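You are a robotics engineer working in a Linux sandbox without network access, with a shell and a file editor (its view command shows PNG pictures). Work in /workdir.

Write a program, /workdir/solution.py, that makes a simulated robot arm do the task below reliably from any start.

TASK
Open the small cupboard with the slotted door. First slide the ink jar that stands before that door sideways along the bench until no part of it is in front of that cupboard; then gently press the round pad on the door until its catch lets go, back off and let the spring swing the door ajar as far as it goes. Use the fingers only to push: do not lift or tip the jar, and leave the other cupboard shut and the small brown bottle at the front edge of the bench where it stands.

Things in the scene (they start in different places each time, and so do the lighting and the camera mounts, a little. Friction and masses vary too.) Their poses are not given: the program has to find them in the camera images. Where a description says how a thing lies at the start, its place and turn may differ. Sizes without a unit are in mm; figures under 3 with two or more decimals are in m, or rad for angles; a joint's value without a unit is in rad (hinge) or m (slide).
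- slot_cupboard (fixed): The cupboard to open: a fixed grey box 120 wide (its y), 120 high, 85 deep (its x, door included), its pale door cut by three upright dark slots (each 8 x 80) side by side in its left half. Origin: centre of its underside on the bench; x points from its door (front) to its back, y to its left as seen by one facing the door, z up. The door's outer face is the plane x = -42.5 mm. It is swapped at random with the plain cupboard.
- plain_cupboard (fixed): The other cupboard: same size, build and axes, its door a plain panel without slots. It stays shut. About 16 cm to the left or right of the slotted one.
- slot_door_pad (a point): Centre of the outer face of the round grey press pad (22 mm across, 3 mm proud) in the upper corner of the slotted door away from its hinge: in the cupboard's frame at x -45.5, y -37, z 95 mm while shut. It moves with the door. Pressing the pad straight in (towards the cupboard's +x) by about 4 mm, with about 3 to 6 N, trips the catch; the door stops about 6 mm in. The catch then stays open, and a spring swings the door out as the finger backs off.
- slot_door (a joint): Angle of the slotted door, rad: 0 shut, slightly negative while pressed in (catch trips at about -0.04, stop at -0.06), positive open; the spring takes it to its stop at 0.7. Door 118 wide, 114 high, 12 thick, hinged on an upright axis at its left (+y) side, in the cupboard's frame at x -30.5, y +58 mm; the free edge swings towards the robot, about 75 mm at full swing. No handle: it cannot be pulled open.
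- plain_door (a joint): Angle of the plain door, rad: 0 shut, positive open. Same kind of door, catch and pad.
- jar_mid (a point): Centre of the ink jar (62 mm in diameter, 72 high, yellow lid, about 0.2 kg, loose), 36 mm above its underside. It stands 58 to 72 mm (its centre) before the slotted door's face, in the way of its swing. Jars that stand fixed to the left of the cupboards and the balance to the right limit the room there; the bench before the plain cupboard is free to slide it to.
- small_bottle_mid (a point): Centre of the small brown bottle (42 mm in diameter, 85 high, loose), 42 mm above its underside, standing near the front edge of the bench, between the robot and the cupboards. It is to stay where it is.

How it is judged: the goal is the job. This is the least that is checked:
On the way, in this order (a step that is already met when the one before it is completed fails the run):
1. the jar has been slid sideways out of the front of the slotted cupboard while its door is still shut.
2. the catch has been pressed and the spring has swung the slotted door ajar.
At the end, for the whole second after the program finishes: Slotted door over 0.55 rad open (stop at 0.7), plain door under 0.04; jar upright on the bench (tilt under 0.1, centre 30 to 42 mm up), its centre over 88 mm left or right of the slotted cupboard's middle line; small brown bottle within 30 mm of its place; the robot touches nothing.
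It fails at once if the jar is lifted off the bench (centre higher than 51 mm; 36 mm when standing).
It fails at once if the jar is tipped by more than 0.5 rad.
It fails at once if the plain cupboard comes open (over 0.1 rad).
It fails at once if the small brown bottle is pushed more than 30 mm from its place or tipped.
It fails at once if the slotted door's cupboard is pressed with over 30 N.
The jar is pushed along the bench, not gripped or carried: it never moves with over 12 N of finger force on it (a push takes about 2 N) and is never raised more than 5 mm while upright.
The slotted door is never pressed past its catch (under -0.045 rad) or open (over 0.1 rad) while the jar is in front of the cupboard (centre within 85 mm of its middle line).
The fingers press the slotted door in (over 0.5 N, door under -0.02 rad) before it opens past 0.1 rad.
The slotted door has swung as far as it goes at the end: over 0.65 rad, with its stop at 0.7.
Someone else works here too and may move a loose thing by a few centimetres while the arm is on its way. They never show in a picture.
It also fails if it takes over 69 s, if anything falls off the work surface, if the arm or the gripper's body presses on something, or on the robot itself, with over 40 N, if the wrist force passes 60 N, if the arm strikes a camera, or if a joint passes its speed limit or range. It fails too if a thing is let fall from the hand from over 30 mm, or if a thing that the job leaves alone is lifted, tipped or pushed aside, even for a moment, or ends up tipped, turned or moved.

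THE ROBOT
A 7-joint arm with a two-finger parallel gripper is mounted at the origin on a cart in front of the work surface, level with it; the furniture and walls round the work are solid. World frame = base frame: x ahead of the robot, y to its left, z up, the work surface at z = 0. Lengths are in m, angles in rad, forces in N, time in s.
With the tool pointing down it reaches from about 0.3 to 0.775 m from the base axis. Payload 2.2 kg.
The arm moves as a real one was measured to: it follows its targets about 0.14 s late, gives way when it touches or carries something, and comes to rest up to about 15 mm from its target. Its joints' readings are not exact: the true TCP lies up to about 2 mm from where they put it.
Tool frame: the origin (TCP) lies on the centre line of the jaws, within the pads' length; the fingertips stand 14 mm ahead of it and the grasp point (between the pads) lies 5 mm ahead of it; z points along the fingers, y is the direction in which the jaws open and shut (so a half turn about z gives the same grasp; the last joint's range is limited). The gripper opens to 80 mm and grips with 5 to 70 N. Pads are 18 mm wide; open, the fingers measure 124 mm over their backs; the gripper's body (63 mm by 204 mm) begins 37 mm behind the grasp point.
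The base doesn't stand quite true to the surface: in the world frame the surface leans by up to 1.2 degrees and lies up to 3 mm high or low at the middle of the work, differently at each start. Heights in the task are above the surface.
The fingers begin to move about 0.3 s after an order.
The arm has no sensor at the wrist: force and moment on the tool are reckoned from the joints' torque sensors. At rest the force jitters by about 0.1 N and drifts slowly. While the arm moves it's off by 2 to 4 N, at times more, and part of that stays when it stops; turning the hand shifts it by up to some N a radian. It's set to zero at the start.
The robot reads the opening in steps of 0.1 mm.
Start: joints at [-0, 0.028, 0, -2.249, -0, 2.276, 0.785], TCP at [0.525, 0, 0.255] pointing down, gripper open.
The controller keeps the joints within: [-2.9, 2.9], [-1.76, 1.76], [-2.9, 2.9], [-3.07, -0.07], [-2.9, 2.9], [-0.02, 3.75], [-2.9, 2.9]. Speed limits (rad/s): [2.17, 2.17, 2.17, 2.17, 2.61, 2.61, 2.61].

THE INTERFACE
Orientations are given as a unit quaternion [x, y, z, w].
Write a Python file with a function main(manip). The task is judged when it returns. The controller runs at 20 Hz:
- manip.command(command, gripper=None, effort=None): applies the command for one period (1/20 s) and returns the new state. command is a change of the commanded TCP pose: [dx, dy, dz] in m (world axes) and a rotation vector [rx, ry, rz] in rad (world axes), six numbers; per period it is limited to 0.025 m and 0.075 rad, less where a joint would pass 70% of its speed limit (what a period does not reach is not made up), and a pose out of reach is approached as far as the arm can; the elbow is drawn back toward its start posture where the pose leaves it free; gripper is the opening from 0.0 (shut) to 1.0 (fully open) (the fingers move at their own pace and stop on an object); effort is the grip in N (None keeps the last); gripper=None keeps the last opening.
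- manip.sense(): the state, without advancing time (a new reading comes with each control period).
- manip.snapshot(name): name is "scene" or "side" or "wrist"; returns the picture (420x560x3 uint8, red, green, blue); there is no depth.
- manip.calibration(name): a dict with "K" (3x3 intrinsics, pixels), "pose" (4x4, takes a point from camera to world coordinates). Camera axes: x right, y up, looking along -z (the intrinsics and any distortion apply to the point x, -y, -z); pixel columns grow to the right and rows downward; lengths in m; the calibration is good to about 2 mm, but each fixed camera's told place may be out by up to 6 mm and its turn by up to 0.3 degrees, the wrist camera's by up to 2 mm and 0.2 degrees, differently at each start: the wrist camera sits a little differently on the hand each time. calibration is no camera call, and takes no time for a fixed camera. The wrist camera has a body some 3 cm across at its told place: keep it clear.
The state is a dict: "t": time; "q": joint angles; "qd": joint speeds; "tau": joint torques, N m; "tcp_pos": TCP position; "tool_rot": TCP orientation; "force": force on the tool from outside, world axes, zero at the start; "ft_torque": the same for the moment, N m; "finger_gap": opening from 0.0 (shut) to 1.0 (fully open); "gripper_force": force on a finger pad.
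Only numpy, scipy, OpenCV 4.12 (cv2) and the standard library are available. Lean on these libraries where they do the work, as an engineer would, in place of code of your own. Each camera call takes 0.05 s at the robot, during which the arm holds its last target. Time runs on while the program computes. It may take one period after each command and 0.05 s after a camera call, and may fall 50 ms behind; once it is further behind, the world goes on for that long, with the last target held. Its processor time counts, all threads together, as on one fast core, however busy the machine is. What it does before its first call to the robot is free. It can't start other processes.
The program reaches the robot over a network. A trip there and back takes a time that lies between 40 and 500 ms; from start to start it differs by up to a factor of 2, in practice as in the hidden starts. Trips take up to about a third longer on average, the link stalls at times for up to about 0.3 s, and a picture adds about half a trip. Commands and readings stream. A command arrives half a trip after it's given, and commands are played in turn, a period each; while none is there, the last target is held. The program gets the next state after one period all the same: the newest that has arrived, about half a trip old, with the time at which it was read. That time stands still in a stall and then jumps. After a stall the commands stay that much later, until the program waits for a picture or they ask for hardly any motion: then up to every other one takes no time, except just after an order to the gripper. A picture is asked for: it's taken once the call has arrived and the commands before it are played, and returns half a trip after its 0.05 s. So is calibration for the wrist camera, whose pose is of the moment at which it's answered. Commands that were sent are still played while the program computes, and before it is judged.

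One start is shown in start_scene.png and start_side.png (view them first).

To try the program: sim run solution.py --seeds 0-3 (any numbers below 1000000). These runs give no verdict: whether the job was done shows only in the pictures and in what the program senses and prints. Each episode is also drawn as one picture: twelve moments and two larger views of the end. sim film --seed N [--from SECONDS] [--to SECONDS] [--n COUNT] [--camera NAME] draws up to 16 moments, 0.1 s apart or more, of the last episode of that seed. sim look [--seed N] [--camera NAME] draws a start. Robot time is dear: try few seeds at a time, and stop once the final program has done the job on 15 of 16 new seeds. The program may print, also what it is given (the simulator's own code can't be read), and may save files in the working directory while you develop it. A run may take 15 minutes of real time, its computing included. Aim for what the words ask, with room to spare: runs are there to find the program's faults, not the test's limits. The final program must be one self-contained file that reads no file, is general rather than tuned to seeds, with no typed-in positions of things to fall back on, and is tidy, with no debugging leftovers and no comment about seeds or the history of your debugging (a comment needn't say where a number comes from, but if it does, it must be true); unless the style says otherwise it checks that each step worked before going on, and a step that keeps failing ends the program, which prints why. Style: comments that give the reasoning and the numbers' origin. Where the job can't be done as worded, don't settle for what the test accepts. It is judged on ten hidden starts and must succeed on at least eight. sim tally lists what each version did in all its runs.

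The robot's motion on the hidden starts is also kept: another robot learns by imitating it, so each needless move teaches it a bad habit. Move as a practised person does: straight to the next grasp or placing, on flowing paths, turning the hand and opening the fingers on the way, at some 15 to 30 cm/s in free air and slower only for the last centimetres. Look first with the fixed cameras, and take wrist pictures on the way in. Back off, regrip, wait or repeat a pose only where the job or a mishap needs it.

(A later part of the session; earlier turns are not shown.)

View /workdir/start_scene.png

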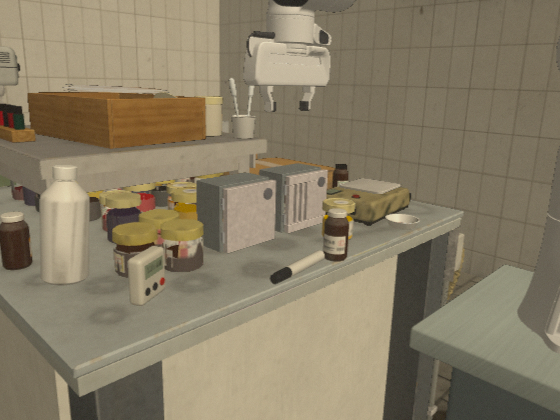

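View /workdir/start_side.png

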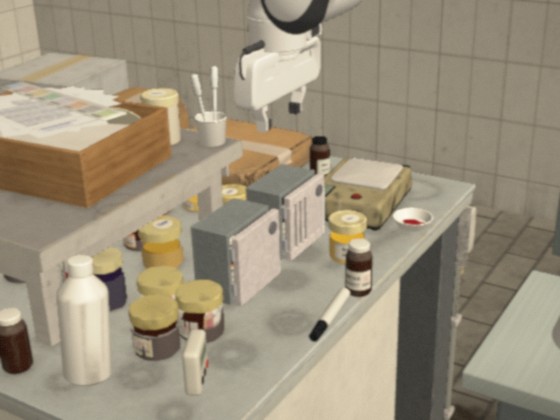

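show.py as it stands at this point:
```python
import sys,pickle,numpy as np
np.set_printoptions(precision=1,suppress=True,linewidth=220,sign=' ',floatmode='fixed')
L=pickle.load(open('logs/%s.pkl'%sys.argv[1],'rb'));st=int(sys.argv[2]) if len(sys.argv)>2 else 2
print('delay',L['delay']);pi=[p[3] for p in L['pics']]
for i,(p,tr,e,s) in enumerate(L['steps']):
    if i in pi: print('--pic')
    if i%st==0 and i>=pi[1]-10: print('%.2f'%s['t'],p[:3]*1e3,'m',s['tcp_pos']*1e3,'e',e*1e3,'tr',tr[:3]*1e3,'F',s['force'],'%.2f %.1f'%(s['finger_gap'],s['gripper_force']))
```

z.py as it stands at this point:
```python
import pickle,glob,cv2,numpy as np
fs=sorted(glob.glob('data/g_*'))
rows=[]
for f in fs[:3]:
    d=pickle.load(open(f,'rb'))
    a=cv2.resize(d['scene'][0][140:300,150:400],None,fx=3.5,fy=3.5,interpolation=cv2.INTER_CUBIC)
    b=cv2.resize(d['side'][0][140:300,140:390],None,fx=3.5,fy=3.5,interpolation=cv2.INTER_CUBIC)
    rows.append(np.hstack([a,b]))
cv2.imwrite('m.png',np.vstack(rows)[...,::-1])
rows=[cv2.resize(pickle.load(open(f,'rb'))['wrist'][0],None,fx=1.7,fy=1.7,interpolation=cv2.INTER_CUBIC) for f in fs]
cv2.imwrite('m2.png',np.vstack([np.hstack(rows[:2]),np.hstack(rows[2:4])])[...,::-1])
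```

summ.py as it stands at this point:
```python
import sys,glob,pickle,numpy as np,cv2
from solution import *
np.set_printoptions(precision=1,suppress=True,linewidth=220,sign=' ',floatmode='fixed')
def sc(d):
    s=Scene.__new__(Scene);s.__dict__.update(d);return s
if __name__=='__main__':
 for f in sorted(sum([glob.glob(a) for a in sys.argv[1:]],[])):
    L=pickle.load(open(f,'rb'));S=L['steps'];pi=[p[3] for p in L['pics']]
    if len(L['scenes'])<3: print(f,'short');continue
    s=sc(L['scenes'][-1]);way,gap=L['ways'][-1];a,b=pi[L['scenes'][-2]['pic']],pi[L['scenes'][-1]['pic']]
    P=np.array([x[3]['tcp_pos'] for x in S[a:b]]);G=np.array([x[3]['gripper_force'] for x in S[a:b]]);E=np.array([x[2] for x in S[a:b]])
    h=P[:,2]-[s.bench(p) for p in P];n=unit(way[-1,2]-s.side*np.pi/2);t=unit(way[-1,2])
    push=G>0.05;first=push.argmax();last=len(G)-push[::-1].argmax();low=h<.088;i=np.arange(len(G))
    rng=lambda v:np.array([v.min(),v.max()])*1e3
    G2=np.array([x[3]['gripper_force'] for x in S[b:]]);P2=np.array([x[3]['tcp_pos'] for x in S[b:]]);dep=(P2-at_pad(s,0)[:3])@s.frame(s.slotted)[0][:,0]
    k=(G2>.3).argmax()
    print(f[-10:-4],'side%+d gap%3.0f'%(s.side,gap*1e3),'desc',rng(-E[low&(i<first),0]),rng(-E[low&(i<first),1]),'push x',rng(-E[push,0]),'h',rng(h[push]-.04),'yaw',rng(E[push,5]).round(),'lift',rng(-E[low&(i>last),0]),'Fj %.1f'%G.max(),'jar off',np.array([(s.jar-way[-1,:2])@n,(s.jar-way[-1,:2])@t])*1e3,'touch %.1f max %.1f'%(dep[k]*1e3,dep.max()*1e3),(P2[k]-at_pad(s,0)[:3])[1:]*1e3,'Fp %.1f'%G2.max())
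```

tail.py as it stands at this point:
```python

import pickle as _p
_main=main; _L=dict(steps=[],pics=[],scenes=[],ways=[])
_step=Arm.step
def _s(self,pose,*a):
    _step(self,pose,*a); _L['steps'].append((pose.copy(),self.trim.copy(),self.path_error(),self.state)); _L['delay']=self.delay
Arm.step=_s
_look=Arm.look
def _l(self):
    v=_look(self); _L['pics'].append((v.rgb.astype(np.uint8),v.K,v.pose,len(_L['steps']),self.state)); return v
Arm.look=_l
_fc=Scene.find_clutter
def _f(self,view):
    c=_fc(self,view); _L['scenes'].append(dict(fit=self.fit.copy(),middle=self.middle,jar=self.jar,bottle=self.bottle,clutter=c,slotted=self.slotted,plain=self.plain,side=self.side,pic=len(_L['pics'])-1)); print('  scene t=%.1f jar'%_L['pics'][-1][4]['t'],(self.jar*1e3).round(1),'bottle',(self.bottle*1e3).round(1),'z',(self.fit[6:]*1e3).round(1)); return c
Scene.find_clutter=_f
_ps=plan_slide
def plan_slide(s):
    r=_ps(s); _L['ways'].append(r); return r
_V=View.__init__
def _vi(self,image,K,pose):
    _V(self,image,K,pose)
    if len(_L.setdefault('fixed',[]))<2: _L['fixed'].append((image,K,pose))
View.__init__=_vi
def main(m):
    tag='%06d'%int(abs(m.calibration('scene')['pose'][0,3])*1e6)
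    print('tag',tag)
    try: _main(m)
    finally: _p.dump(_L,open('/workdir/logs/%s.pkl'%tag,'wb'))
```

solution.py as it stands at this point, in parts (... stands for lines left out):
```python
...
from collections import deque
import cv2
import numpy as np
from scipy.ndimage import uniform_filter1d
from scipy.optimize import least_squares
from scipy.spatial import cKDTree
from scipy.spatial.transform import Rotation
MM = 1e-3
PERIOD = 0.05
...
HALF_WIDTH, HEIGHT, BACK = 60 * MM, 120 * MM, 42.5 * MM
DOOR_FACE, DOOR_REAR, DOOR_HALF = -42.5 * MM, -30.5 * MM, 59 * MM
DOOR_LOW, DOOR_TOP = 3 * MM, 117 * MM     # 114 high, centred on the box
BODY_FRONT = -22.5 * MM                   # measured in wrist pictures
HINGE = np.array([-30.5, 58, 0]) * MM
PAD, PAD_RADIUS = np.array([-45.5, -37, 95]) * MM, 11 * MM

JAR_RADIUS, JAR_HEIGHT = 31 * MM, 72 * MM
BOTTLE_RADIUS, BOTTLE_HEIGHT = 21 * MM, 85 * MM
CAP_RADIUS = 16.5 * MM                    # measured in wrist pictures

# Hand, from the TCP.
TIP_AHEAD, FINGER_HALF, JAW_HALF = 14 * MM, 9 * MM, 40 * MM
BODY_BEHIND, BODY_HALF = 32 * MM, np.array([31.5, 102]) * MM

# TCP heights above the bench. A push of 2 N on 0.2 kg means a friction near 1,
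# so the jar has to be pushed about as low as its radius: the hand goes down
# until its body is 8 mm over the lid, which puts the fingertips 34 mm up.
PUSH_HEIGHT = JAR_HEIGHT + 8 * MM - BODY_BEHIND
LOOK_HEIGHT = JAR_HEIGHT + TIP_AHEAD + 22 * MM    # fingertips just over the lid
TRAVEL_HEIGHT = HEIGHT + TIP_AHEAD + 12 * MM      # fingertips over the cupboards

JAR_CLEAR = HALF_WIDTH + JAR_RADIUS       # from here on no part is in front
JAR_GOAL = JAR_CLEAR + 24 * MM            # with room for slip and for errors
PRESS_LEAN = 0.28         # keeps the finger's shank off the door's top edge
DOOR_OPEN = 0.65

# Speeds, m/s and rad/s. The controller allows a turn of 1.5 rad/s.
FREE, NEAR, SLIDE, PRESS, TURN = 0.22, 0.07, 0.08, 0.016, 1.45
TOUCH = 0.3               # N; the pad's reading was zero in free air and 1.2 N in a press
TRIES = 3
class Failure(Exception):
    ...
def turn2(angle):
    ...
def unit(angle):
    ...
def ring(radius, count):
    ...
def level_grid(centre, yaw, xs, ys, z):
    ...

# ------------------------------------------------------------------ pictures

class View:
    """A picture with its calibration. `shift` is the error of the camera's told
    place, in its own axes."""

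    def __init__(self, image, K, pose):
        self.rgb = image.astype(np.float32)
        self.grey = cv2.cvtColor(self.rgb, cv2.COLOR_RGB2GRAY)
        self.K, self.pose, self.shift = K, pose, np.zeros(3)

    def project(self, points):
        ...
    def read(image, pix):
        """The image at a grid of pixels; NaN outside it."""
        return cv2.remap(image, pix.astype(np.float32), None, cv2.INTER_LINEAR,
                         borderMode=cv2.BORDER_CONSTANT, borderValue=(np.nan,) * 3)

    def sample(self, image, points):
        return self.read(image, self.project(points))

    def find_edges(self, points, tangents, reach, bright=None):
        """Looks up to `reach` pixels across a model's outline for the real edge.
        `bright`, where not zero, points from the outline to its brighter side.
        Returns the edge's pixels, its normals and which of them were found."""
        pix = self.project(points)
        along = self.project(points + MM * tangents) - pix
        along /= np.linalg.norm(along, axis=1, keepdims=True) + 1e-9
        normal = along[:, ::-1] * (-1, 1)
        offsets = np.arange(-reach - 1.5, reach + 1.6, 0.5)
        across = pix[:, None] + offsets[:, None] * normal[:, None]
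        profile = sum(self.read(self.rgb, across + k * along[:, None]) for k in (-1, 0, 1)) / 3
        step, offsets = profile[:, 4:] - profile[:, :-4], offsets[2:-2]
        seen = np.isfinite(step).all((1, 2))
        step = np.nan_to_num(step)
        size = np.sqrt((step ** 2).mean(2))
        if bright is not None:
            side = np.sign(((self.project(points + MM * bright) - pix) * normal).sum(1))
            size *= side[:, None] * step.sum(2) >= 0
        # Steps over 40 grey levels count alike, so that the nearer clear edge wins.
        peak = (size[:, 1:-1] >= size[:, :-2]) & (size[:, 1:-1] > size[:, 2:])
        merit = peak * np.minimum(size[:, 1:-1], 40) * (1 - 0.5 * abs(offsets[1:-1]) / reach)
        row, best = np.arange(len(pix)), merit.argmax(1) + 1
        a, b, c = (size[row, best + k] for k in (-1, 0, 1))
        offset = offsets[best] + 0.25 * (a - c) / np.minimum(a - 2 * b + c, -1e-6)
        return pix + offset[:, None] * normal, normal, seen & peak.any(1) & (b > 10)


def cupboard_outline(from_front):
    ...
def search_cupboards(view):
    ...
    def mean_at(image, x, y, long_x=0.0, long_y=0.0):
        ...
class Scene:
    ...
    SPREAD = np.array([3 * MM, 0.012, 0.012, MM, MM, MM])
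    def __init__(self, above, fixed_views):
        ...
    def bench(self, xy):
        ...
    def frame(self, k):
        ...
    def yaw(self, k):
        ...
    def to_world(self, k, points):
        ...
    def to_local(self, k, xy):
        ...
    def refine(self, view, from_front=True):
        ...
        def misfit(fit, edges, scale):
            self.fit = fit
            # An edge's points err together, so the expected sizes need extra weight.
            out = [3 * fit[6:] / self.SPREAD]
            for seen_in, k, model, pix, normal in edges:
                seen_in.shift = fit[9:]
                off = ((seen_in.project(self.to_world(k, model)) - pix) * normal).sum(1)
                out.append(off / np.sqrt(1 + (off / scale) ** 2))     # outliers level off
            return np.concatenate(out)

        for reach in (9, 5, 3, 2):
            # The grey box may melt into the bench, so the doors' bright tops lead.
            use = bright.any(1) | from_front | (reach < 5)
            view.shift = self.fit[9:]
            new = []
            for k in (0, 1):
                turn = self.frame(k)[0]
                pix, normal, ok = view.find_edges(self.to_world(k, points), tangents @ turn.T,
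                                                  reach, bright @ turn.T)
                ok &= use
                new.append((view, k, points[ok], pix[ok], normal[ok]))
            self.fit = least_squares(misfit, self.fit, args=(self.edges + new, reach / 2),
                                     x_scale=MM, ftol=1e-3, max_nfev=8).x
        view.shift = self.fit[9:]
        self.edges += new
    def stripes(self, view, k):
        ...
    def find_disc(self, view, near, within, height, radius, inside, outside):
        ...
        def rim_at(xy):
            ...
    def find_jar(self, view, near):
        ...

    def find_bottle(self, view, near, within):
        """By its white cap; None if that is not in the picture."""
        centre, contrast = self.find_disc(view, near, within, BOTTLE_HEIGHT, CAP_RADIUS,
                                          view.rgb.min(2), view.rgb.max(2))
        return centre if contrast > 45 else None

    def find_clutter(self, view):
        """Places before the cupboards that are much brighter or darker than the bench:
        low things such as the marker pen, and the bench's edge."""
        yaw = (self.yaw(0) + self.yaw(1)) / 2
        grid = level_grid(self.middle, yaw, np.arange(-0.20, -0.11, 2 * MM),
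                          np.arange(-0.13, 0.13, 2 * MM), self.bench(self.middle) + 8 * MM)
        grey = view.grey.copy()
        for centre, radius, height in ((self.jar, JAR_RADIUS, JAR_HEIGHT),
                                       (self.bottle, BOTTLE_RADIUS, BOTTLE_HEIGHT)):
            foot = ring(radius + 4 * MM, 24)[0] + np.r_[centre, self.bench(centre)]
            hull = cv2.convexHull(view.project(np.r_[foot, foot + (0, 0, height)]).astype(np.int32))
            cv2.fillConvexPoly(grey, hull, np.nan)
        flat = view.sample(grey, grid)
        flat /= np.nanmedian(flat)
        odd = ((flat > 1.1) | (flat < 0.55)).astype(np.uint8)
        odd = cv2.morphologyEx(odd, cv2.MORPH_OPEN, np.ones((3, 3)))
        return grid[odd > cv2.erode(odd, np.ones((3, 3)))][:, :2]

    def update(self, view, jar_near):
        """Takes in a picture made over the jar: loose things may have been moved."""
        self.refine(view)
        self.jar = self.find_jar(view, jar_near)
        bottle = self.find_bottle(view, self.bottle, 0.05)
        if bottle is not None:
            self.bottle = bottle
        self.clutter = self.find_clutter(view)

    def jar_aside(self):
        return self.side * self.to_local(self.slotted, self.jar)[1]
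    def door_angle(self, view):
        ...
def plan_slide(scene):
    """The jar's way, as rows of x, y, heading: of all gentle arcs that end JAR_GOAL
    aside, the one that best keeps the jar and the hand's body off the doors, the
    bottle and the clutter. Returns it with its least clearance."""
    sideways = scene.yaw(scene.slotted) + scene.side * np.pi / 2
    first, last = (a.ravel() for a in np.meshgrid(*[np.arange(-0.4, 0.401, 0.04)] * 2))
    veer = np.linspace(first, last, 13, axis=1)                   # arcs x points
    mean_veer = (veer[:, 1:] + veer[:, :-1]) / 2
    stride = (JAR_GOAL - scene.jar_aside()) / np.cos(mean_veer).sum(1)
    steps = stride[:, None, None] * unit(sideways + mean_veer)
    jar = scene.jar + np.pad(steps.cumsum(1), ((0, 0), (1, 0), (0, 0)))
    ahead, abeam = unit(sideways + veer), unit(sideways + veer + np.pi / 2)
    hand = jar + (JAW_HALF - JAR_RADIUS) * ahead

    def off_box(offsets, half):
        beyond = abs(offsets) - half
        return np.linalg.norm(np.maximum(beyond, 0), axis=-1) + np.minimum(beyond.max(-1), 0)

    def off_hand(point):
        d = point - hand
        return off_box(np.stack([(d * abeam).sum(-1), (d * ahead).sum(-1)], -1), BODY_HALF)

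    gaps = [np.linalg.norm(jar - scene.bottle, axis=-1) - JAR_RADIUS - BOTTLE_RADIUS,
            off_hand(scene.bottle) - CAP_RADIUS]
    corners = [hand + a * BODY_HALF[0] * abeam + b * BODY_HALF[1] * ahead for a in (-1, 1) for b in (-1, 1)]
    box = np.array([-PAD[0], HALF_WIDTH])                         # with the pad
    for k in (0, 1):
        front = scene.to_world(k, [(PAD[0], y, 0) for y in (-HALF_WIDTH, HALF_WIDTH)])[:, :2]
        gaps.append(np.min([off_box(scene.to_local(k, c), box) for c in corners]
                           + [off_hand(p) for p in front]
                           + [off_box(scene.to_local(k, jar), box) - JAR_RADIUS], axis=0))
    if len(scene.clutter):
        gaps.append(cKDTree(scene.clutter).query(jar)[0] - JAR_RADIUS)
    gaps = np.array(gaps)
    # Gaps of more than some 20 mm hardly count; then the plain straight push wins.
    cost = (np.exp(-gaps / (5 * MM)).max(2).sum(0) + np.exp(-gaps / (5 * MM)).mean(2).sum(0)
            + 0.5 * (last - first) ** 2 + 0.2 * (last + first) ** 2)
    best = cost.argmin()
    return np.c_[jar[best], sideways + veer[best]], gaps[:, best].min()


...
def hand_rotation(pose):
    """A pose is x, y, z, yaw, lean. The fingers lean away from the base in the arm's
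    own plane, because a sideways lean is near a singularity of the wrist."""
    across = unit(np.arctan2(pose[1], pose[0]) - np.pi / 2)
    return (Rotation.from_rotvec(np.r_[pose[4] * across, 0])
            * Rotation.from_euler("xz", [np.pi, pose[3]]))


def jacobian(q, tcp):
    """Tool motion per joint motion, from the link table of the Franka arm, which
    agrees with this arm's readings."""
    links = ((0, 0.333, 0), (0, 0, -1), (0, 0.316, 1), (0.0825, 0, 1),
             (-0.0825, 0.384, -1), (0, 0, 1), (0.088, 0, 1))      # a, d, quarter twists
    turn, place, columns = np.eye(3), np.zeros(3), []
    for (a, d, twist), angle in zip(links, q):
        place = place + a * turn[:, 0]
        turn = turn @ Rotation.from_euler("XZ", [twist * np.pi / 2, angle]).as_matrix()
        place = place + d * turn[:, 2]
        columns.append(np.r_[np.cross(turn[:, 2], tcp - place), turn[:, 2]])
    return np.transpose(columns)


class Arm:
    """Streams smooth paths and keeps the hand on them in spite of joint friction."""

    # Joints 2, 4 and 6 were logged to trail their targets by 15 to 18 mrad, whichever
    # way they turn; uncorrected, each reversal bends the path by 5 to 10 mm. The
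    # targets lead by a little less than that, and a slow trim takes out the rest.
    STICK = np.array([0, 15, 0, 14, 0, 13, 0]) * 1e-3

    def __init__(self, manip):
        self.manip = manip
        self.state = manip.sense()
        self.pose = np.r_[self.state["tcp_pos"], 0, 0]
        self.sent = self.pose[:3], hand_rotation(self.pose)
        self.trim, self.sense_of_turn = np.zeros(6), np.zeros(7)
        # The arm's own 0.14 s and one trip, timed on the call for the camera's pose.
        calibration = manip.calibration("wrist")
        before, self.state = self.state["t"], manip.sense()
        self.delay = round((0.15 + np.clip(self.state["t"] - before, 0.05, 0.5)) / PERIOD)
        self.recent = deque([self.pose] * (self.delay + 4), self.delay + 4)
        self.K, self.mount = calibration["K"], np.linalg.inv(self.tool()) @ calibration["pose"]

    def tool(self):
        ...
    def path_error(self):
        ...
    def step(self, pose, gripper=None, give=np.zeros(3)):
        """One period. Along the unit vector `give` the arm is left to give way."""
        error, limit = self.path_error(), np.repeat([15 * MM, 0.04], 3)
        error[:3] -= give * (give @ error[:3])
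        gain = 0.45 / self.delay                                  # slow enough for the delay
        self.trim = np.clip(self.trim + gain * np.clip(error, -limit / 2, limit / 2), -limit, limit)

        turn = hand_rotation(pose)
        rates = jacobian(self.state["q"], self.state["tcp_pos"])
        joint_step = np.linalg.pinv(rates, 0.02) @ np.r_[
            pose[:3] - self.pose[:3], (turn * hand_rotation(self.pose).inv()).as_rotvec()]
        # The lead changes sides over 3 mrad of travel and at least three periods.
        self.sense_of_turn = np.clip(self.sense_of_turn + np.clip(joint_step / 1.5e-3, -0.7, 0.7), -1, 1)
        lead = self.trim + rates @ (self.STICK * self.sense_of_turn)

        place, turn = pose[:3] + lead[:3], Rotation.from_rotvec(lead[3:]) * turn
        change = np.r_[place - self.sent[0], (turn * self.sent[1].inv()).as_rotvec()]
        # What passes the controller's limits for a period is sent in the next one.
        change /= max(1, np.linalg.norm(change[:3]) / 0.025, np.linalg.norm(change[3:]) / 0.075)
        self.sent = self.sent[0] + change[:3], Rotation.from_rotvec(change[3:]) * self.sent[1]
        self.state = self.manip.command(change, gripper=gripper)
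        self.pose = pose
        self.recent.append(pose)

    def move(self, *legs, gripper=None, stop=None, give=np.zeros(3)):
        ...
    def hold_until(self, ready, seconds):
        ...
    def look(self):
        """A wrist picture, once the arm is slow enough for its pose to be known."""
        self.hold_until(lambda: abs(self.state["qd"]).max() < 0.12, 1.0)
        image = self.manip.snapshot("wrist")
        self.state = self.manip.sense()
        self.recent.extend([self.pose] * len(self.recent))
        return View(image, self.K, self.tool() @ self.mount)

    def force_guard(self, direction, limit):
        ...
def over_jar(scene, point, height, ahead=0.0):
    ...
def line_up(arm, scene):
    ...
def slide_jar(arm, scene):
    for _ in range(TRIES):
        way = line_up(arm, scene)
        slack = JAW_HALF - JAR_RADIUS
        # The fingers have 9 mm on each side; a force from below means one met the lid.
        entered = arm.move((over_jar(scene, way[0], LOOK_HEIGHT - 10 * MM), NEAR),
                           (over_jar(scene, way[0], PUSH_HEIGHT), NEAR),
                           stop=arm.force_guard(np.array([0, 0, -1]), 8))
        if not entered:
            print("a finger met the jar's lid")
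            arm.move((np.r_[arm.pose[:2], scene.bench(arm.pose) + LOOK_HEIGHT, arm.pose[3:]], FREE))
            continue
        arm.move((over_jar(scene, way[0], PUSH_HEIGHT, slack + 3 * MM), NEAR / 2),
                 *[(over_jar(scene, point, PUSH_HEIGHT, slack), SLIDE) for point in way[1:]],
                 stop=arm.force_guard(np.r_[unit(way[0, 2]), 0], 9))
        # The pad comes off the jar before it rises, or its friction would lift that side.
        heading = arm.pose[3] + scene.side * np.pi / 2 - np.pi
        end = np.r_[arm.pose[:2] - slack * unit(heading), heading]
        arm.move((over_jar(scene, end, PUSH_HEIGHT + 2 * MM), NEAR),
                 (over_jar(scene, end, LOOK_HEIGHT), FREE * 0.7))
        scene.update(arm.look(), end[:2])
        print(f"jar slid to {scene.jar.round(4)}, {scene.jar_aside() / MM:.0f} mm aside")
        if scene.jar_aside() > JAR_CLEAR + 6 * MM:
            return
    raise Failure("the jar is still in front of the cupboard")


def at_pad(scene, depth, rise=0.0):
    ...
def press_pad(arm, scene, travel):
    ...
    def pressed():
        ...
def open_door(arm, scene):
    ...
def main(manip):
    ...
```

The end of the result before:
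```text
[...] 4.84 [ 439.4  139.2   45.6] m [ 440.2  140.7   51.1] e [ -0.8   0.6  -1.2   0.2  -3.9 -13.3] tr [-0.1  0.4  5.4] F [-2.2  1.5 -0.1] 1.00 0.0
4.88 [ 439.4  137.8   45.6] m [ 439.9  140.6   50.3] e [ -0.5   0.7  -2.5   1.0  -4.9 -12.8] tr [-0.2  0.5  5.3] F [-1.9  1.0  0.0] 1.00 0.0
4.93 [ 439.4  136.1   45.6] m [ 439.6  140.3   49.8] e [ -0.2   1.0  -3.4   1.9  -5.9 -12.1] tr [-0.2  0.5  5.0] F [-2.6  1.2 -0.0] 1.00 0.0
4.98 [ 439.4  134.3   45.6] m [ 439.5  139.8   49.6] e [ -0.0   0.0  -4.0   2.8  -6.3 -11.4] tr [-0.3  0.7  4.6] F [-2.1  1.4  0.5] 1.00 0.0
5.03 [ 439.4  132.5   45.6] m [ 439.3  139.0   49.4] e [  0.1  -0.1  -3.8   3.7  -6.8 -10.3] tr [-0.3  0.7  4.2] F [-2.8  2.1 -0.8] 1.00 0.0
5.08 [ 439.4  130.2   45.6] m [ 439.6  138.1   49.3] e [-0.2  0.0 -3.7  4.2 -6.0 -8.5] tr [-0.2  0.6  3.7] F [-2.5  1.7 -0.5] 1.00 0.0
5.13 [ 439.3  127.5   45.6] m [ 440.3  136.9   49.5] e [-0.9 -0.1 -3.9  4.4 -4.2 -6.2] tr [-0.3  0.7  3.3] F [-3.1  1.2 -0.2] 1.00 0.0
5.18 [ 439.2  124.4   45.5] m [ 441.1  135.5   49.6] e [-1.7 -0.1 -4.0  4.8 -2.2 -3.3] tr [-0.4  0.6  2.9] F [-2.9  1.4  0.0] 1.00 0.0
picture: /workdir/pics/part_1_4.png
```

```bash
cd /workdir; python3 show.py 111514 1 | sed -n 76,100p | cut -c1-170; echo;  python3 show.py 116681 1 | sed -n 72,100p| cut -c1-170
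```

View /workdir/pics/part_1_4.png

```text
6.92 [ 458.6   77.7   47.8] m [ 453.5   68.9   45.2] e [ 5.2  0.1  2.4  2.8 -6.9 -1.6] tr [-1.2 -0.1 -3.2] F [-3.8 -3.2 -2.0] 1.00 0.1
6.97 [ 458.6   76.4   48.1] m [ 453.2   71.6   44.3] e [ 5.4  0.2  3.4  3.0 -8.1 -2.1] tr [-0.7 -0.1 -3.0] F [-4.3 -3.5 -1.9] 1.00 0.2
7.02 [ 458.6   74.6   49.1] m [ 453.3   73.7   43.6] e [ 5.3 -0.1  4.1  3.1 -8.7 -2.5] tr [-0.2 -0.1 -2.7] F [-3.8 -4.6 -0.8] 1.00 0.2
7.06 [ 458.6   72.8   51.6] m [ 453.5   74.8   43.2] e [ 5.1 -0.2  4.4  3.1 -8.7 -2.9] tr [ 0.3 -0.1 -2.3] F [-3.2 -4.8 -1.0] 1.00 0.2
7.10 [ 458.6   71.0   55.6] m [ 453.8   75.4   43.3] e [ 4.8  0.2  4.4  3.0 -8.3 -3.4] tr [ 0.7 -0.1 -1.9] F [-3.5 -5.1 -1.1] 1.00 0.2
7.16 [ 458.6   69.9   61.0] m [ 453.9   75.3   43.3] e [ 4.7  1.4  4.3  3.1 -8.1 -3.3] tr [ 1.2 -0.1 -1.5] F [-3.2 -5.2 -1.1] 1.00 0.0
7.21 [ 458.6   69.4   67.8] m [ 453.9   75.1   43.3] e [ 4.7  1.2  4.8  3.2 -8.1 -3.0] tr [ 1.6  0.0 -1.1] F [-2.7 -4.7 -1.2] 1.00 0.0
7.27 [ 458.6   69.4   75.5] m [ 454.1   74.6   43.7] e [ 4.5  1.8  4.4  3.6 -8.1 -2.0] tr [ 2.0  0.1 -0.7] F [-3.3 -5.1 -1.7] 1.00 0.0
7.32 [ 458.6   69.4   83.2] m [ 454.3   73.9   44.7] e [ 4.3  2.1  3.6  4.1 -8.8 -0.8] tr [ 2.4  0.3 -0.3] F [-3.9 -4.5 -2.9] 1.00 0.0
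7.32 [ 458.6   69.4   90.9] m [ 454.3   73.9   44.7] e [ 4.3  2.1  3.6  4.1 -8.8 -0.8] tr [ 2.8  0.5  0.0] F [-3.9 -4.5 -2.9] 1.00 0.0
7.42 [ 458.6   69.4   97.4] m [ 455.3   72.6   50.8] e [  3.3   0.6   0.2   5.3 -11.0   2.2] tr [ 3.2  0.7  0.3] F [-3.7 -3.6 -4.2] 1.00 0.6
7.46 [ 458.6   69.4  102.2] m [ 456.1   72.1   55.0] e [  2.5  -0.8  -0.2   5.9 -11.9   3.2] tr [ 3.5  0.7  0.4] F [-3.8 -4.3 -4.3] 1.00 0.6
7.52 [ 458.6   69.4  105.6] m [ 457.6   71.8   62.2] e [  1.1  -2.0   0.2   6.5 -11.1   4.1] tr [ 3.7  0.6  0.3] F [-2.7 -3.7 -3.8] 1.00 0.1
7.57 [ 458.6   69.4  107.3] m [ 458.9   71.5   69.0] e [-0.3 -2.1  0.4  6.9 -9.8  5.0] tr [ 3.8  0.5  0.4] F [-1.3 -5.0 -2.2] 1.00 0.1
7.62 [ 458.6   69.4  107.6] m [ 460.2   71.4   76.2] e [-1.6 -2.0 -0.7  7.3 -8.5  5.3] tr [ 3.8  0.3  0.4] F [-2.8 -3.4 -2.2] 1.00 0.0
7.67 [ 458.6   69.4  107.6] m [ 461.5   71.4   83.6] e [-2.9 -2.0 -0.3  7.6 -6.5  5.5] tr [ 3.6  0.1  0.3] F [-1.6 -2.2 -0.0] 1.00 0.0
7.71 [ 458.6   69.4  107.6] m [ 462.5   71.5   89.4] e [-3.9 -2.0 -0.0  7.8 -4.6  5.6] tr [ 3.4 -0.1  0.3] F [-2.4 -2.9 -1.0] 1.00 0.0
7.77 [ 458.6   69.4  107.6] m [ 463.7   71.5   96.6] e [-5.1 -2.1 -0.6  7.9 -1.4  5.7] tr [ 3.0 -0.3  0.3] F [-3.1 -3.3 -2.7] 1.00 0.0
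7.82 [ 458.6   69.4  107.6] m [ 464.4   71.6  101.3] e [-5.8 -2.1 -0.1  7.8  1.4  5.8] tr [ 2.6 -0.5  0.2] F [-2.1 -3.3 -1.4] 1.00 0.0
7.87 [ 458.6   69.4  107.6] m [ 464.5   71.5  104.4] e [-5.9 -2.1 -0.2  7.6  3.8  5.8] tr [ 2.0 -0.7  0.2] F [-1.8 -3.3 -1.2] 1.00 0.0
7.92 [ 458.6   69.4  107.6] m [ 464.2   71.4  105.9] e [-5.6 -2.0 -0.0  7.5  5.4  5.9] tr [ 1.5 -0.8  0.2] F [-2.0 -4.1 -1.7] 1.00 0.0
--pic
8.30 [ 459.0   67.7  107.6] m [ 458.4   70.3  103.2] e [ 0.2 -0.8  4.4  9.0 -4.2  6.4] tr [ 1.4 -0.9  0.6] F [-2.7 -4.2 -2.5] 1.00 0.0
8.36 [ 459.7   64.3  107.5] m [ 458.4   70.2  103.2] e [ 0.2 -0.8  4.4  9.0 -4.2  6.5] tr [ 1.5 -1.0  1.0] F [-2.6 -4.3 -2.4] 1.00 0.0
8.41 [ 460.8   59.1  107.4] m [ 458.4   70.1  103.2] e [ 0.2 -0.7  4.4  9.0 -4.2  6.7] tr [ 1.5 -1.1  1.4] F [-2.5 -4.3 -2.4] 1.00 0.0

6.53 [ 433.4   18.0   45.1] m [ 434.7   36.5   44.0] e [ 0.2 -0.4  1.2  0.1 -3.1 -2.5] tr [-4.7  0.6  4.7] F [-4.1  1.1 -0.2] 1.00 0.2
6.58 [ 433.2   15.8   45.1] m [ 434.3   32.6   44.4] e [ 0.4  0.3  0.8 -0.5 -2.9 -1.7] tr [-4.7  0.5  4.8] F [-4.2  1.9 -0.7] 1.00 0.2
6.63 [ 433.1   14.4   45.1] m [ 433.9   28.9   44.7] e [ 0.5  0.0  0.5 -1.0 -2.6 -1.5] tr [-4.6  0.6  4.9] F [-4.8  2.2  0.1] 1.00 0.2
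6.68 [ 433.0   13.7   45.1] m [ 433.5   25.3   45.0] e [ 0.5 -0.3  0.2 -1.4 -2.3 -1.5] tr [-4.6  0.6  5.0] F [-3.6  1.6 -1.1] 1.00 0.2
6.73 [ 433.1   14.4   45.3] m [ 433.2   22.1   45.2] e [ 0.6 -0.2 -0.1 -1.6 -1.9 -1.2] tr [-4.5  0.5  5.0] F [-2.6  1.6 -1.6] 1.00 0.1
6.78 [ 433.2   15.8   45.6] m [ 432.9   19.4   45.4] e [ 0.6 -0.1 -0.3 -1.6 -1.6 -0.8] tr [-4.5  0.5  5.0] F [-2.1  0.9 -1.0] 1.00 0.1
6.83 [ 433.4   17.6   46.5] m [ 432.7   17.8   45.6] e [ 0.7 -0.2 -0.4 -1.5 -1.5 -0.7] tr [-4.4  0.5  5.0] F [-2.7  1.2  0.1] 1.00 0.1
6.88 [ 433.5   19.4   49.0] m [ 432.6   16.6   45.7] e [ 0.6 -0.1  0.2 -1.3 -1.3 -1.7] tr [-4.3  0.5  4.9] F [-2.4  1.8  0.0] 1.00 0.1
6.93 [ 433.7   21.2   53.1] m [ 432.7   16.4   45.9] e [ 0.6  0.0  0.0 -1.2 -0.9 -1.4] tr [-4.2  0.5  4.9] F [-2.8  2.5 -0.0] 1.00 0.0
6.98 [ 433.8   22.3   58.5] m [ 432.5   16.5   46.0] e [ 0.7  0.0 -0.0 -1.2 -1.3 -1.5] tr [-4.2  0.5  4.9] F [-2.4  2.1  0.4] 1.00 0.1
7.03 [ 433.8   22.7   65.3] m [ 431.9   16.5   46.1] e [ 1.4 -0.0 -0.2 -1.0 -3.4 -1.7] tr [-4.1  0.5  4.9] F [-3.4  1.5  0.2] 1.00 0.0
7.08 [ 433.8   22.7   73.0] m [ 431.3   16.9   46.9] e [ 2.0  0.3 -0.5 -0.7 -6.1 -2.7] tr [-3.9  0.5  4.9] F [-4.0  0.8 -1.0] 1.00 0.0
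7.12 [ 433.8   22.7   80.7] m [ 431.0   17.3   48.3] e [ 2.4  1.0 -0.7 -0.3 -8.3 -3.9] tr [-3.7  0.5  4.9] F [-4.2  1.7 -0.6] 1.00 0.0
7.18 [ 433.8   22.7   88.4] m [ 431.0   18.0   51.7] e [  2.6   2.1  -1.1   0.4 -11.4  -5.9] tr [-3.4  0.6  4.8] F [-5.5  2.1 -1.0] 1.00 0.9
7.23 [ 433.8   22.7   94.9] m [ 431.3   18.5   56.2] e [  2.4   3.1  -0.9   1.2 -13.8  -7.3] tr [-3.2  0.8  4.7] F [-5.9  1.1 -1.5] 1.00 0.1
7.28 [ 433.8   22.7   99.7] m [ 432.2   18.9   62.1] e [  1.6   3.6  -0.8   2.0 -14.7  -8.1] tr [-2.9  1.2  4.6] F [-5.0  1.6 -0.6] 1.00 0.2
7.33 [ 433.8   22.7  103.1] m [ 433.3   19.2   69.2] e [  0.5   3.5   0.7   2.7 -14.3  -8.5] tr [-2.7  1.6  4.5] F [-4.1  3.0 -2.8] 1.00 0.2
7.38 [ 433.8   22.7  104.9] m [ 434.4   19.5   77.2] e [ -0.6   3.2   0.5   3.3 -12.6  -8.4] tr [-2.6  2.0  4.6] F [-2.8  2.5 -0.9] 1.00 0.0
7.43 [ 433.8   22.7  105.1] m [ 435.4   19.7   85.2] e [-1.6  3.0  0.2  3.7 -9.7 -7.9] tr [-2.7  2.3  4.6] F [-2.9  1.5  0.4] 1.00 0.0
7.48 [ 433.8   22.7  105.1] m [ 436.0   19.8   92.6] e [-2.2  2.9 -0.3  4.0 -6.1 -7.4] tr [-2.9  2.7  4.6] F [-5.1  2.0 -0.8] 1.00 0.0
7.53 [ 433.8   22.7  105.1] m [ 436.0   20.0   98.7] e [-2.2  2.7  0.0  4.1 -2.1 -7.0] tr [-3.1  3.0  4.6] F [-3.4  0.0  0.3] 1.00 0.0
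7.58 [ 433.8   22.7  105.1] m [ 435.6   20.2  103.3] e [-1.8  2.5  0.1  4.0  1.7 -6.6] tr [-3.4  3.3  4.6] F [-4.0  1.2  1.0] 1.00 0.0
7.63 [ 433.8   22.7  105.1] m [ 434.7   20.5  106.2] e [-0.9  2.2 -1.1  3.7  4.7 -6.3] tr [-3.6  3.6  4.6] F [-4.4  1.1  0.1] 1.00 0.0
7.68 [ 433.8   22.7  105.1] m [ 433.5   20.8  107.6] e [ 0.3  1.9 -2.4  3.3  6.2 -6.1] tr [-3.7  3.8  4.5] F [-4.1  0.5 -0.6] 1.00 0.0
--pic
8.02 [ 434.3   24.4  105.1] m [ 428.3   21.7  105.8] e [ 5.5  1.0 -0.7  2.1 -1.2 -4.9] tr [-3.2  4.0  4.3] F [-3.6  0.6 -0.7] 1.00 0.0
8.07 [ 435.3   27.8  105.0] m [ 428.3   21.7  105.8] e [ 5.5  1.0 -0.7  2.1 -1.1 -4.8] tr [-2.6  4.1  4.3] F [-3.5  0.9 -0.5] 1.00 0.0
8.12 [ 436.8   32.8  104.9] m [ 428.3   21.8  105.8] e [ 5.5  0.9 -0.7  2.0 -1.1 -5.0] tr [-2.0  4.2  4.2] F [-3.6  0.7 -0.6] 1.00 0.0
8.17 [ 438.8   39.6  104.8] m [ 428.8   22.3  106.0] e [ 5.0  0.4 -0.9  1.6  2.1 -5.6] tr [-1.4  4.3  4.1] F [-3.7 -0.1 -1.0] 1.00 0.0
```

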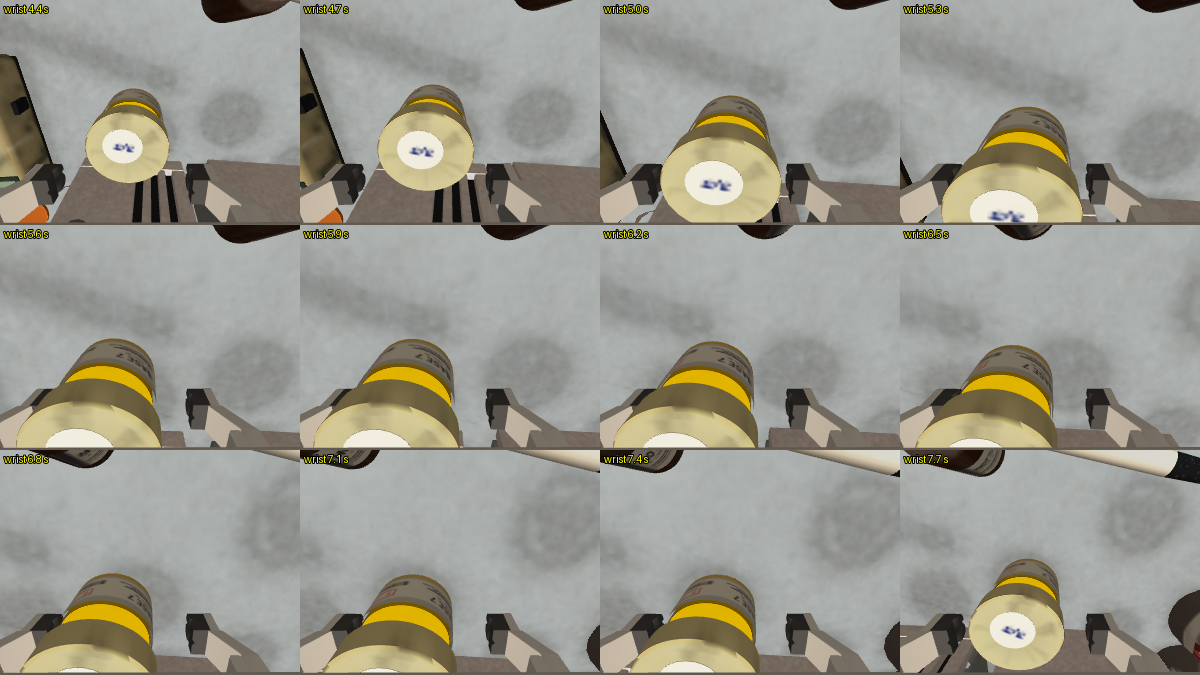

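```bash
cd /workdir; cat > z.py <<'E'
import pickle,cv2,numpy as np,glob
L=pickle.load(open('logs/096763.pkl','rb'));d=pickle.load(open(sorted(glob.glob('data/e_*'))[0],'rb'))
g=lambda im,x,y:cv2.resize((255*(im[y:y+120,x:x+130]/255.)**.5).astype(np.uint8),None,fx=5,fy=5,interpolation=cv2.INTER_CUBIC)
cv2.imwrite('m.png',np.hstack([g(d['pics'][1][0],20,295),g(L['pics'][1][0],330,295),g(L['pics'][-1][0],175,295)])[...,::-1])
E
python3 z.py
```

View /workdir/m.png

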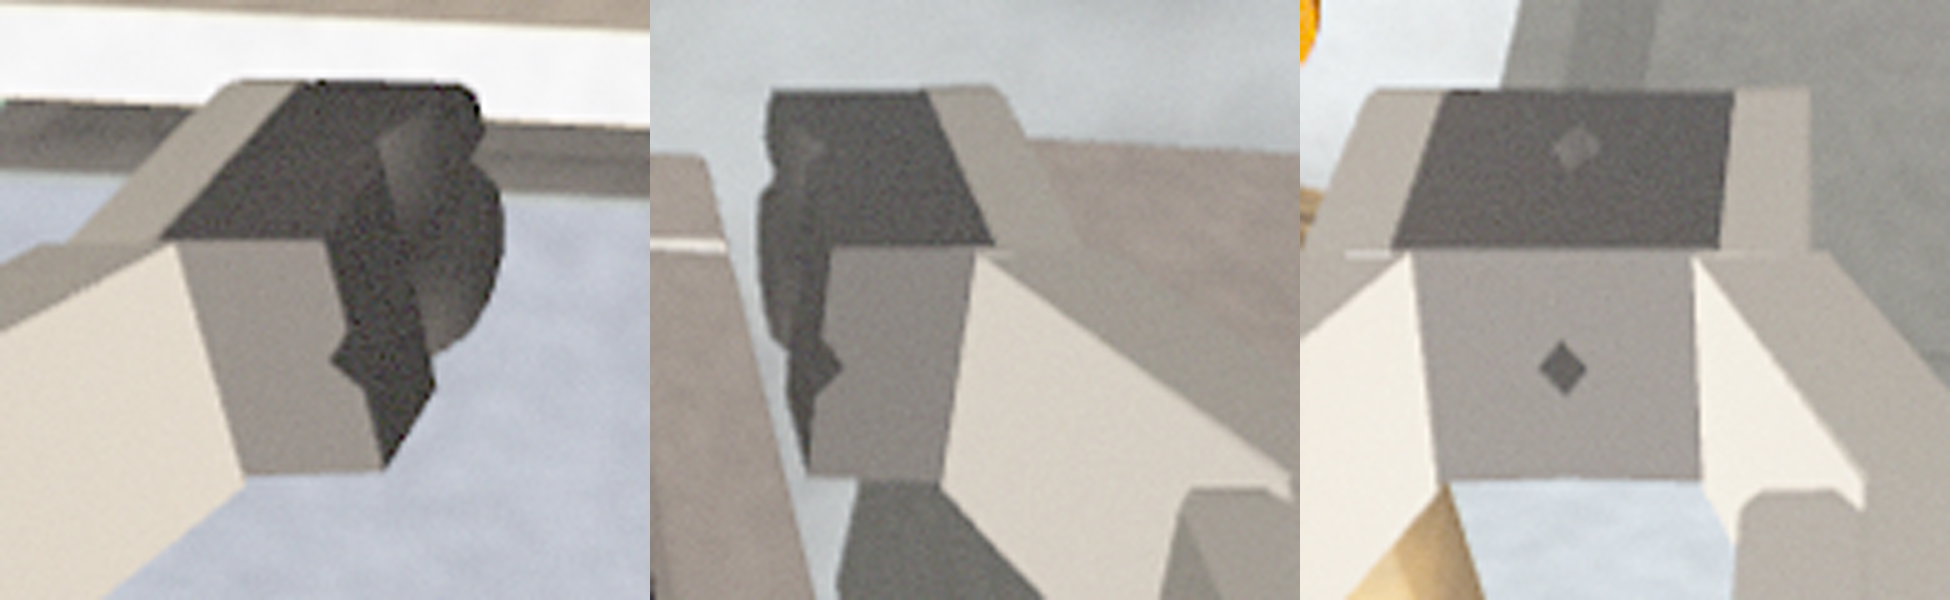

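```bash
cd /workdir; cp solution.py v2.py; python3 - <<'E'
s=open('solution.py').read()
def rep(a,b):
    global s
    assert a in s,a
    s=s.replace(a,b)
# no feed-forward
a=s.index('def jacobian');b=s.index('class Arm:');s=s[:a]+s[b:]
a=s.index('    # Joints 2, 4 and 6');b=s.index('    def __init__(self, manip)');s=s[:a]+s[b:]
rep('''"""Streams smooth paths and keeps the hand on them in spite of joint friction."""''','''"""Streams smooth paths. Joint friction leaves the hand several mm off its target,
    to one side or the other, so an integrator trims the targets."""''')
rep("self.trim, self.sense_of_turn = np.zeros(6), np.zeros(7)","self.trim = np.zeros(6)")
a=s.index('        turn = hand_rotation(pose)\n');b=s.index('        change = np.r_[place - self.sent[0]')
s=s[:a]+"        place, turn = pose[:3] + self.trim[:3], Rotation.from_rotvec(self.trim[3:]) * hand_rotation(pose)\n"+s[b:]
rep("gain = 0.45 / self.delay ","gain = 0.6 / self.delay  ")
# occlusion
rep('''    def find_edges(self''','''    def without(self, solids):
        """A copy in which all that the convex solids (lists of points) hide is NaN."""
        image = self.rgb.copy()
        for points in solids:
            cv2.fillConvexPoly(image, cv2.convexHull(self.project(points).astype(np.int32)), (np.nan,) * 3)
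        return View(image, self.K, self.pose, self.tool)

    def find_edges(self''')
rep("def __init__(self, image, K, pose):","def __init__(self, image, K, pose, tool=None):")
rep("self.K, self.pose, self.shift = K, pose, np.zeros(3)","self.K, self.pose, self.tool, self.shift = K, pose, tool, np.zeros(3)")
rep("return View(image, self.K, self.tool() @ self.mount)","return View(image, self.K, self.tool() @ self.mount, self.tool())")
a=s.index("        grey = view.grey.copy()");b=s.index("        flat /= np.nanmedian")
s=s[:a]+"        flat = view.sample(view.without(self.known_solids(view)).grey, grid)\n"+s[b:]
rep('''    def find_clutter(self''','''    def known_solids(self, view):
        """The jar, the bottle and the open fingers, each with a few mm to spare."""
        solids = []
        for centre, radius, height in ((self.jar, JAR_RADIUS, JAR_HEIGHT),
                                       (self.bottle, BOTTLE_RADIUS, BOTTLE_HEIGHT)):
            foot = ring(radius + 3 * MM, 24)[0] + np.r_[centre, self.bench(centre)]
            solids.append(np.r_[foot, foot + (0, 0, height)])
        for side in (-1, 1):
            finger = np.array([(x, side * y, z, 1000) for x in (-12, 12)
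                               for y, z in ((35, 16), (55, 16), (35, -32), (66, -32))]) * MM
            solids.append((finger @ view.tool.T)[:, :3])
        return solids

    def find_clutter(self''')
rep('''        self.refine(view)
        self.jar = self.find_jar(view, jar_near)
''','''        view.shift = self.fit[9:]
        self.jar = self.find_jar(view, jar_near)
''')
rep('''            self.bottle = bottle
''','''            self.bottle = bottle
        self.refine(view.without(self.known_solids(view)))
        view.shift = self.fit[9:]
        self.jar = self.find_jar(view, self.jar)
''')
# release
a=s.index("        # The pad comes off the jar");b=s.index("        scene.update(arm.look(), end[:2])")
s=s[:a]+'''        # The hand is centred on the jar again before it rises, or the pad would hook under
        # the lid's overhang. It aims 4 mm further, since a joint that reverses sticks at first.
        heading = arm.pose[3] + scene.side * np.pi / 2 - np.pi
        end = np.r_[arm.pose[:2] - slack * unit(heading), heading]
        arm.move((over_jar(scene, end, PUSH_HEIGHT + 2 * MM, -4 * MM), NEAR))
        arm.hold_until(lambda: (arm.state["tcp_pos"][:2] - end[:2]) @ unit(heading) < 5 * MM, 1.0)
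        arm.move((over_jar(scene, end, LOOK_HEIGHT, -2 * MM), FREE * 0.7))
'''+s[b:]
rep("        slack = JAW_HALF - JAR_RADIUS\n","")
s=s.replace("slack","SLACK").replace("(JAW_HALF - JAR_RADIUS) * ahead","SLACK * ahead")
rep("JAR_CLEAR = HALF","SLACK = JAW_HALF - JAR_WAIST              # the hand leads the jar's centre by this\nJAR_CLEAR = HALF")
rep("BOTTLE_RADIUS, BOTTLE_HEIGHT =","JAR_WAIST = 28.5 * MM                     # radius under the lid, found by pushing\nBOTTLE_RADIUS, BOTTLE_HEIGHT =")
rep("JAR_CLEAR + 24 * MM ","JAR_CLEAR + 20 * MM ")
open('solution.py','w').write(s)
t=open('tail.py').read()
t=t.replace("def _vi(self,image,K,pose):\n    _V(self,image,K,pose)","def _vi(self,image,K,pose,tool=None):\n    _V(self,image,K,pose,tool)")
open('tail.py','w').write(t)
E
cat > replay.py <<'E'
import sys
from summ import *
def mk(p):
    T=np.eye(4);T[:3,:3]=Rotation.from_quat(p[4]['tool_rot']).as_matrix();T[:3,3]=p[4]['tcp_pos'];return View(*p[:3],T)
def lidz(s,v):
    v.shift=s.fit[9:];rim,t=ring(JAR_RADIUS,72);x=np.r_[s.jar,s.bench(s.jar)+JAR_HEIGHT]
    for r in (5,3,2):
        pix,n,ok=v.find_edges(rim+x,t,r);x=least_squares(lambda x:((v.project(rim+x)-pix)*n).sum(1)[ok],x,loss='cauchy',x_scale=MM).x
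    return x[2]-JAR_HEIGHT
if __name__=='__main__':
 for f in sorted(sum([glob.glob(a) for a in sys.argv[1:]],[])):
    L=pickle.load(open(f,'rb'));V=[mk(p) for p in L['pics']];s=Scene(V[0],[View(*p) for p in L['fixed']])
    def rep(v): print('   bench %.1f lid %.1f'%(s.bench(s.jar)*1e3,lidz(s,v)*1e3),'pad',s.to_world(s.slotted,PAD)*1e3,s.fit[6:]*1e3,'jar',s.jar*1e3,'bot',s.bottle*1e3,'door',np.round(s.door_angle(V[-1]) or -1,3))
    print(f);rep(V[0])
    for d in L['scenes'][1:]: s.update(V[d['pic']],d['jar']);rep(V[d['pic']])
E
OMP_NUM_THREADS=1 python3 replay.py 'logs/*' 'old/*'
```

```text
logs/090415.pkl
   bench -3.3 lid -3.6 pad [537.1 -75.7  91.5] [-3.0  4.3 -0.1  0.0 -0.1  0.3] jar [464.2 -32.5] bot [ 366.3   10.6] door 0.682
   bench -3.5 lid -2.3 pad [537.8 -75.7  91.5] [-2.3  8.2 -4.6 -0.0  0.5  0.5] jar [467.8 -35.2] bot [ 371.7    8.4] door 0.692
   bench -2.7 lid -5.4 pad [537.8 -75.7  91.5] [-2.3  8.1 -4.6 -0.0  0.5  0.5] jar [ 453.8   64.8] bot [ 371.7    8.4] door 0.695
logs/096763.pkl
   bench -1.2 lid -0.1 pad [535.6 -79.1  93.8] [-1.3 -0.9 -0.3 -0.0 -0.1  0.1] jar [479.3 -42.7] bot [ 362.3   32.8] door 0.725
   bench -1.2 lid -1.5 pad [535.6 -78.9  93.8] [-1.3 -1.0 -0.2 -0.2 -0.0  0.1] jar [479.3 -42.1] bot [ 362.3   32.8] door 0.72
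   bench -1.3 lid -2.4 pad [535.5 -79.2  93.6] [-1.3  0.4 -0.0 -0.0 -0.1  0.1] jar [ 481.5   70.3] bot [ 362.3   32.8] door 0.72
logs/111514.pkl
   bench -3.6 lid -9.6 pad [527.3 -84.9  91.5] [-3.2  1.6 -1.9  0.0 -0.1  0.3] jar [462.0 -52.5] bot [ 367.2   34.1] door 0.73
   bench -1.0 lid -4.1 pad [528.3 -82.9  94.2] [ 0.4  7.1 -7.0  0.1  0.7  0.2] jar [458.9 -51.7] bot [ 367.2   34.1] door 0.775
   bench -0.3 lid -5.5 pad [528.3 -82.8  94.2] [ 0.4  7.3 -7.2  0.1  0.8  0.2] jar [ 458.3   65.1] bot [ 361.6   37.8] door 0.775
logs/116681.pkl
   bench -2.9 lid -6.6 pad [ 493.0   95.4   92.0] [-3.1  5.9 -3.3  0.0 -0.1  0.3] jar [ 437.4  141.6] bot [ 365.8   15.1] door 0.68
   bench -2.9 lid -3.6 pad [ 493.0   95.4   92.0] [-3.1  5.8 -3.2  0.0 -0.1  0.3] jar [ 441.1  142.0] bot [ 365.8   15.1] door 0.68
   bench -3.6 lid -5.5 pad [ 493.7   95.6   92.5] [-2.6 10.1 -7.2 -0.2  0.2  0.4] jar [ 430.3   29.7] bot [ 364.7   17.0] door 0.692
old/090415.pkl
   bench -3.3 lid -3.6 pad [537.1 -75.7  91.5] [-3.0  4.3 -0.1  0.0 -0.1  0.3] jar [464.2 -32.5] bot [ 366.3   10.6] door 0.66
   bench -3.5 lid -2.3 pad [537.9 -75.7  91.6] [-2.4  7.8 -4.8 -0.0  0.5  0.5] jar [468.1 -35.2] bot [ 371.6    8.0] door 0.672
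   bench -2.7 lid -3.5 pad [537.8 -75.6  91.4] [-2.4  8.8 -4.2 -0.1  0.5  0.5] jar [ 452.8   63.2] bot [ 371.6    8.0] door 0.667
old/116681.pkl
   bench -2.9 lid -6.6 pad [ 493.0   95.4   92.0] [-3.1  5.9 -3.3  0.0 -0.1  0.3] jar [ 437.4  141.6] bot [ 365.8   15.1] door 0.675
   bench -2.9 lid -2.8 pad [ 493.1   95.4   92.0] [-3.1  5.7 -3.5  0.0 -0.1  0.3] jar [ 439.6  142.1] bot [ 365.8   15.1] door 0.677
   bench -3.5 lid -5.6 pad [ 494.1   95.2   92.6] [-2.3  8.0 -9.3 -0.0  0.6  0.5] jar [ 432.5   28.7] bot [ 367.1   17.0] door 0.697
```

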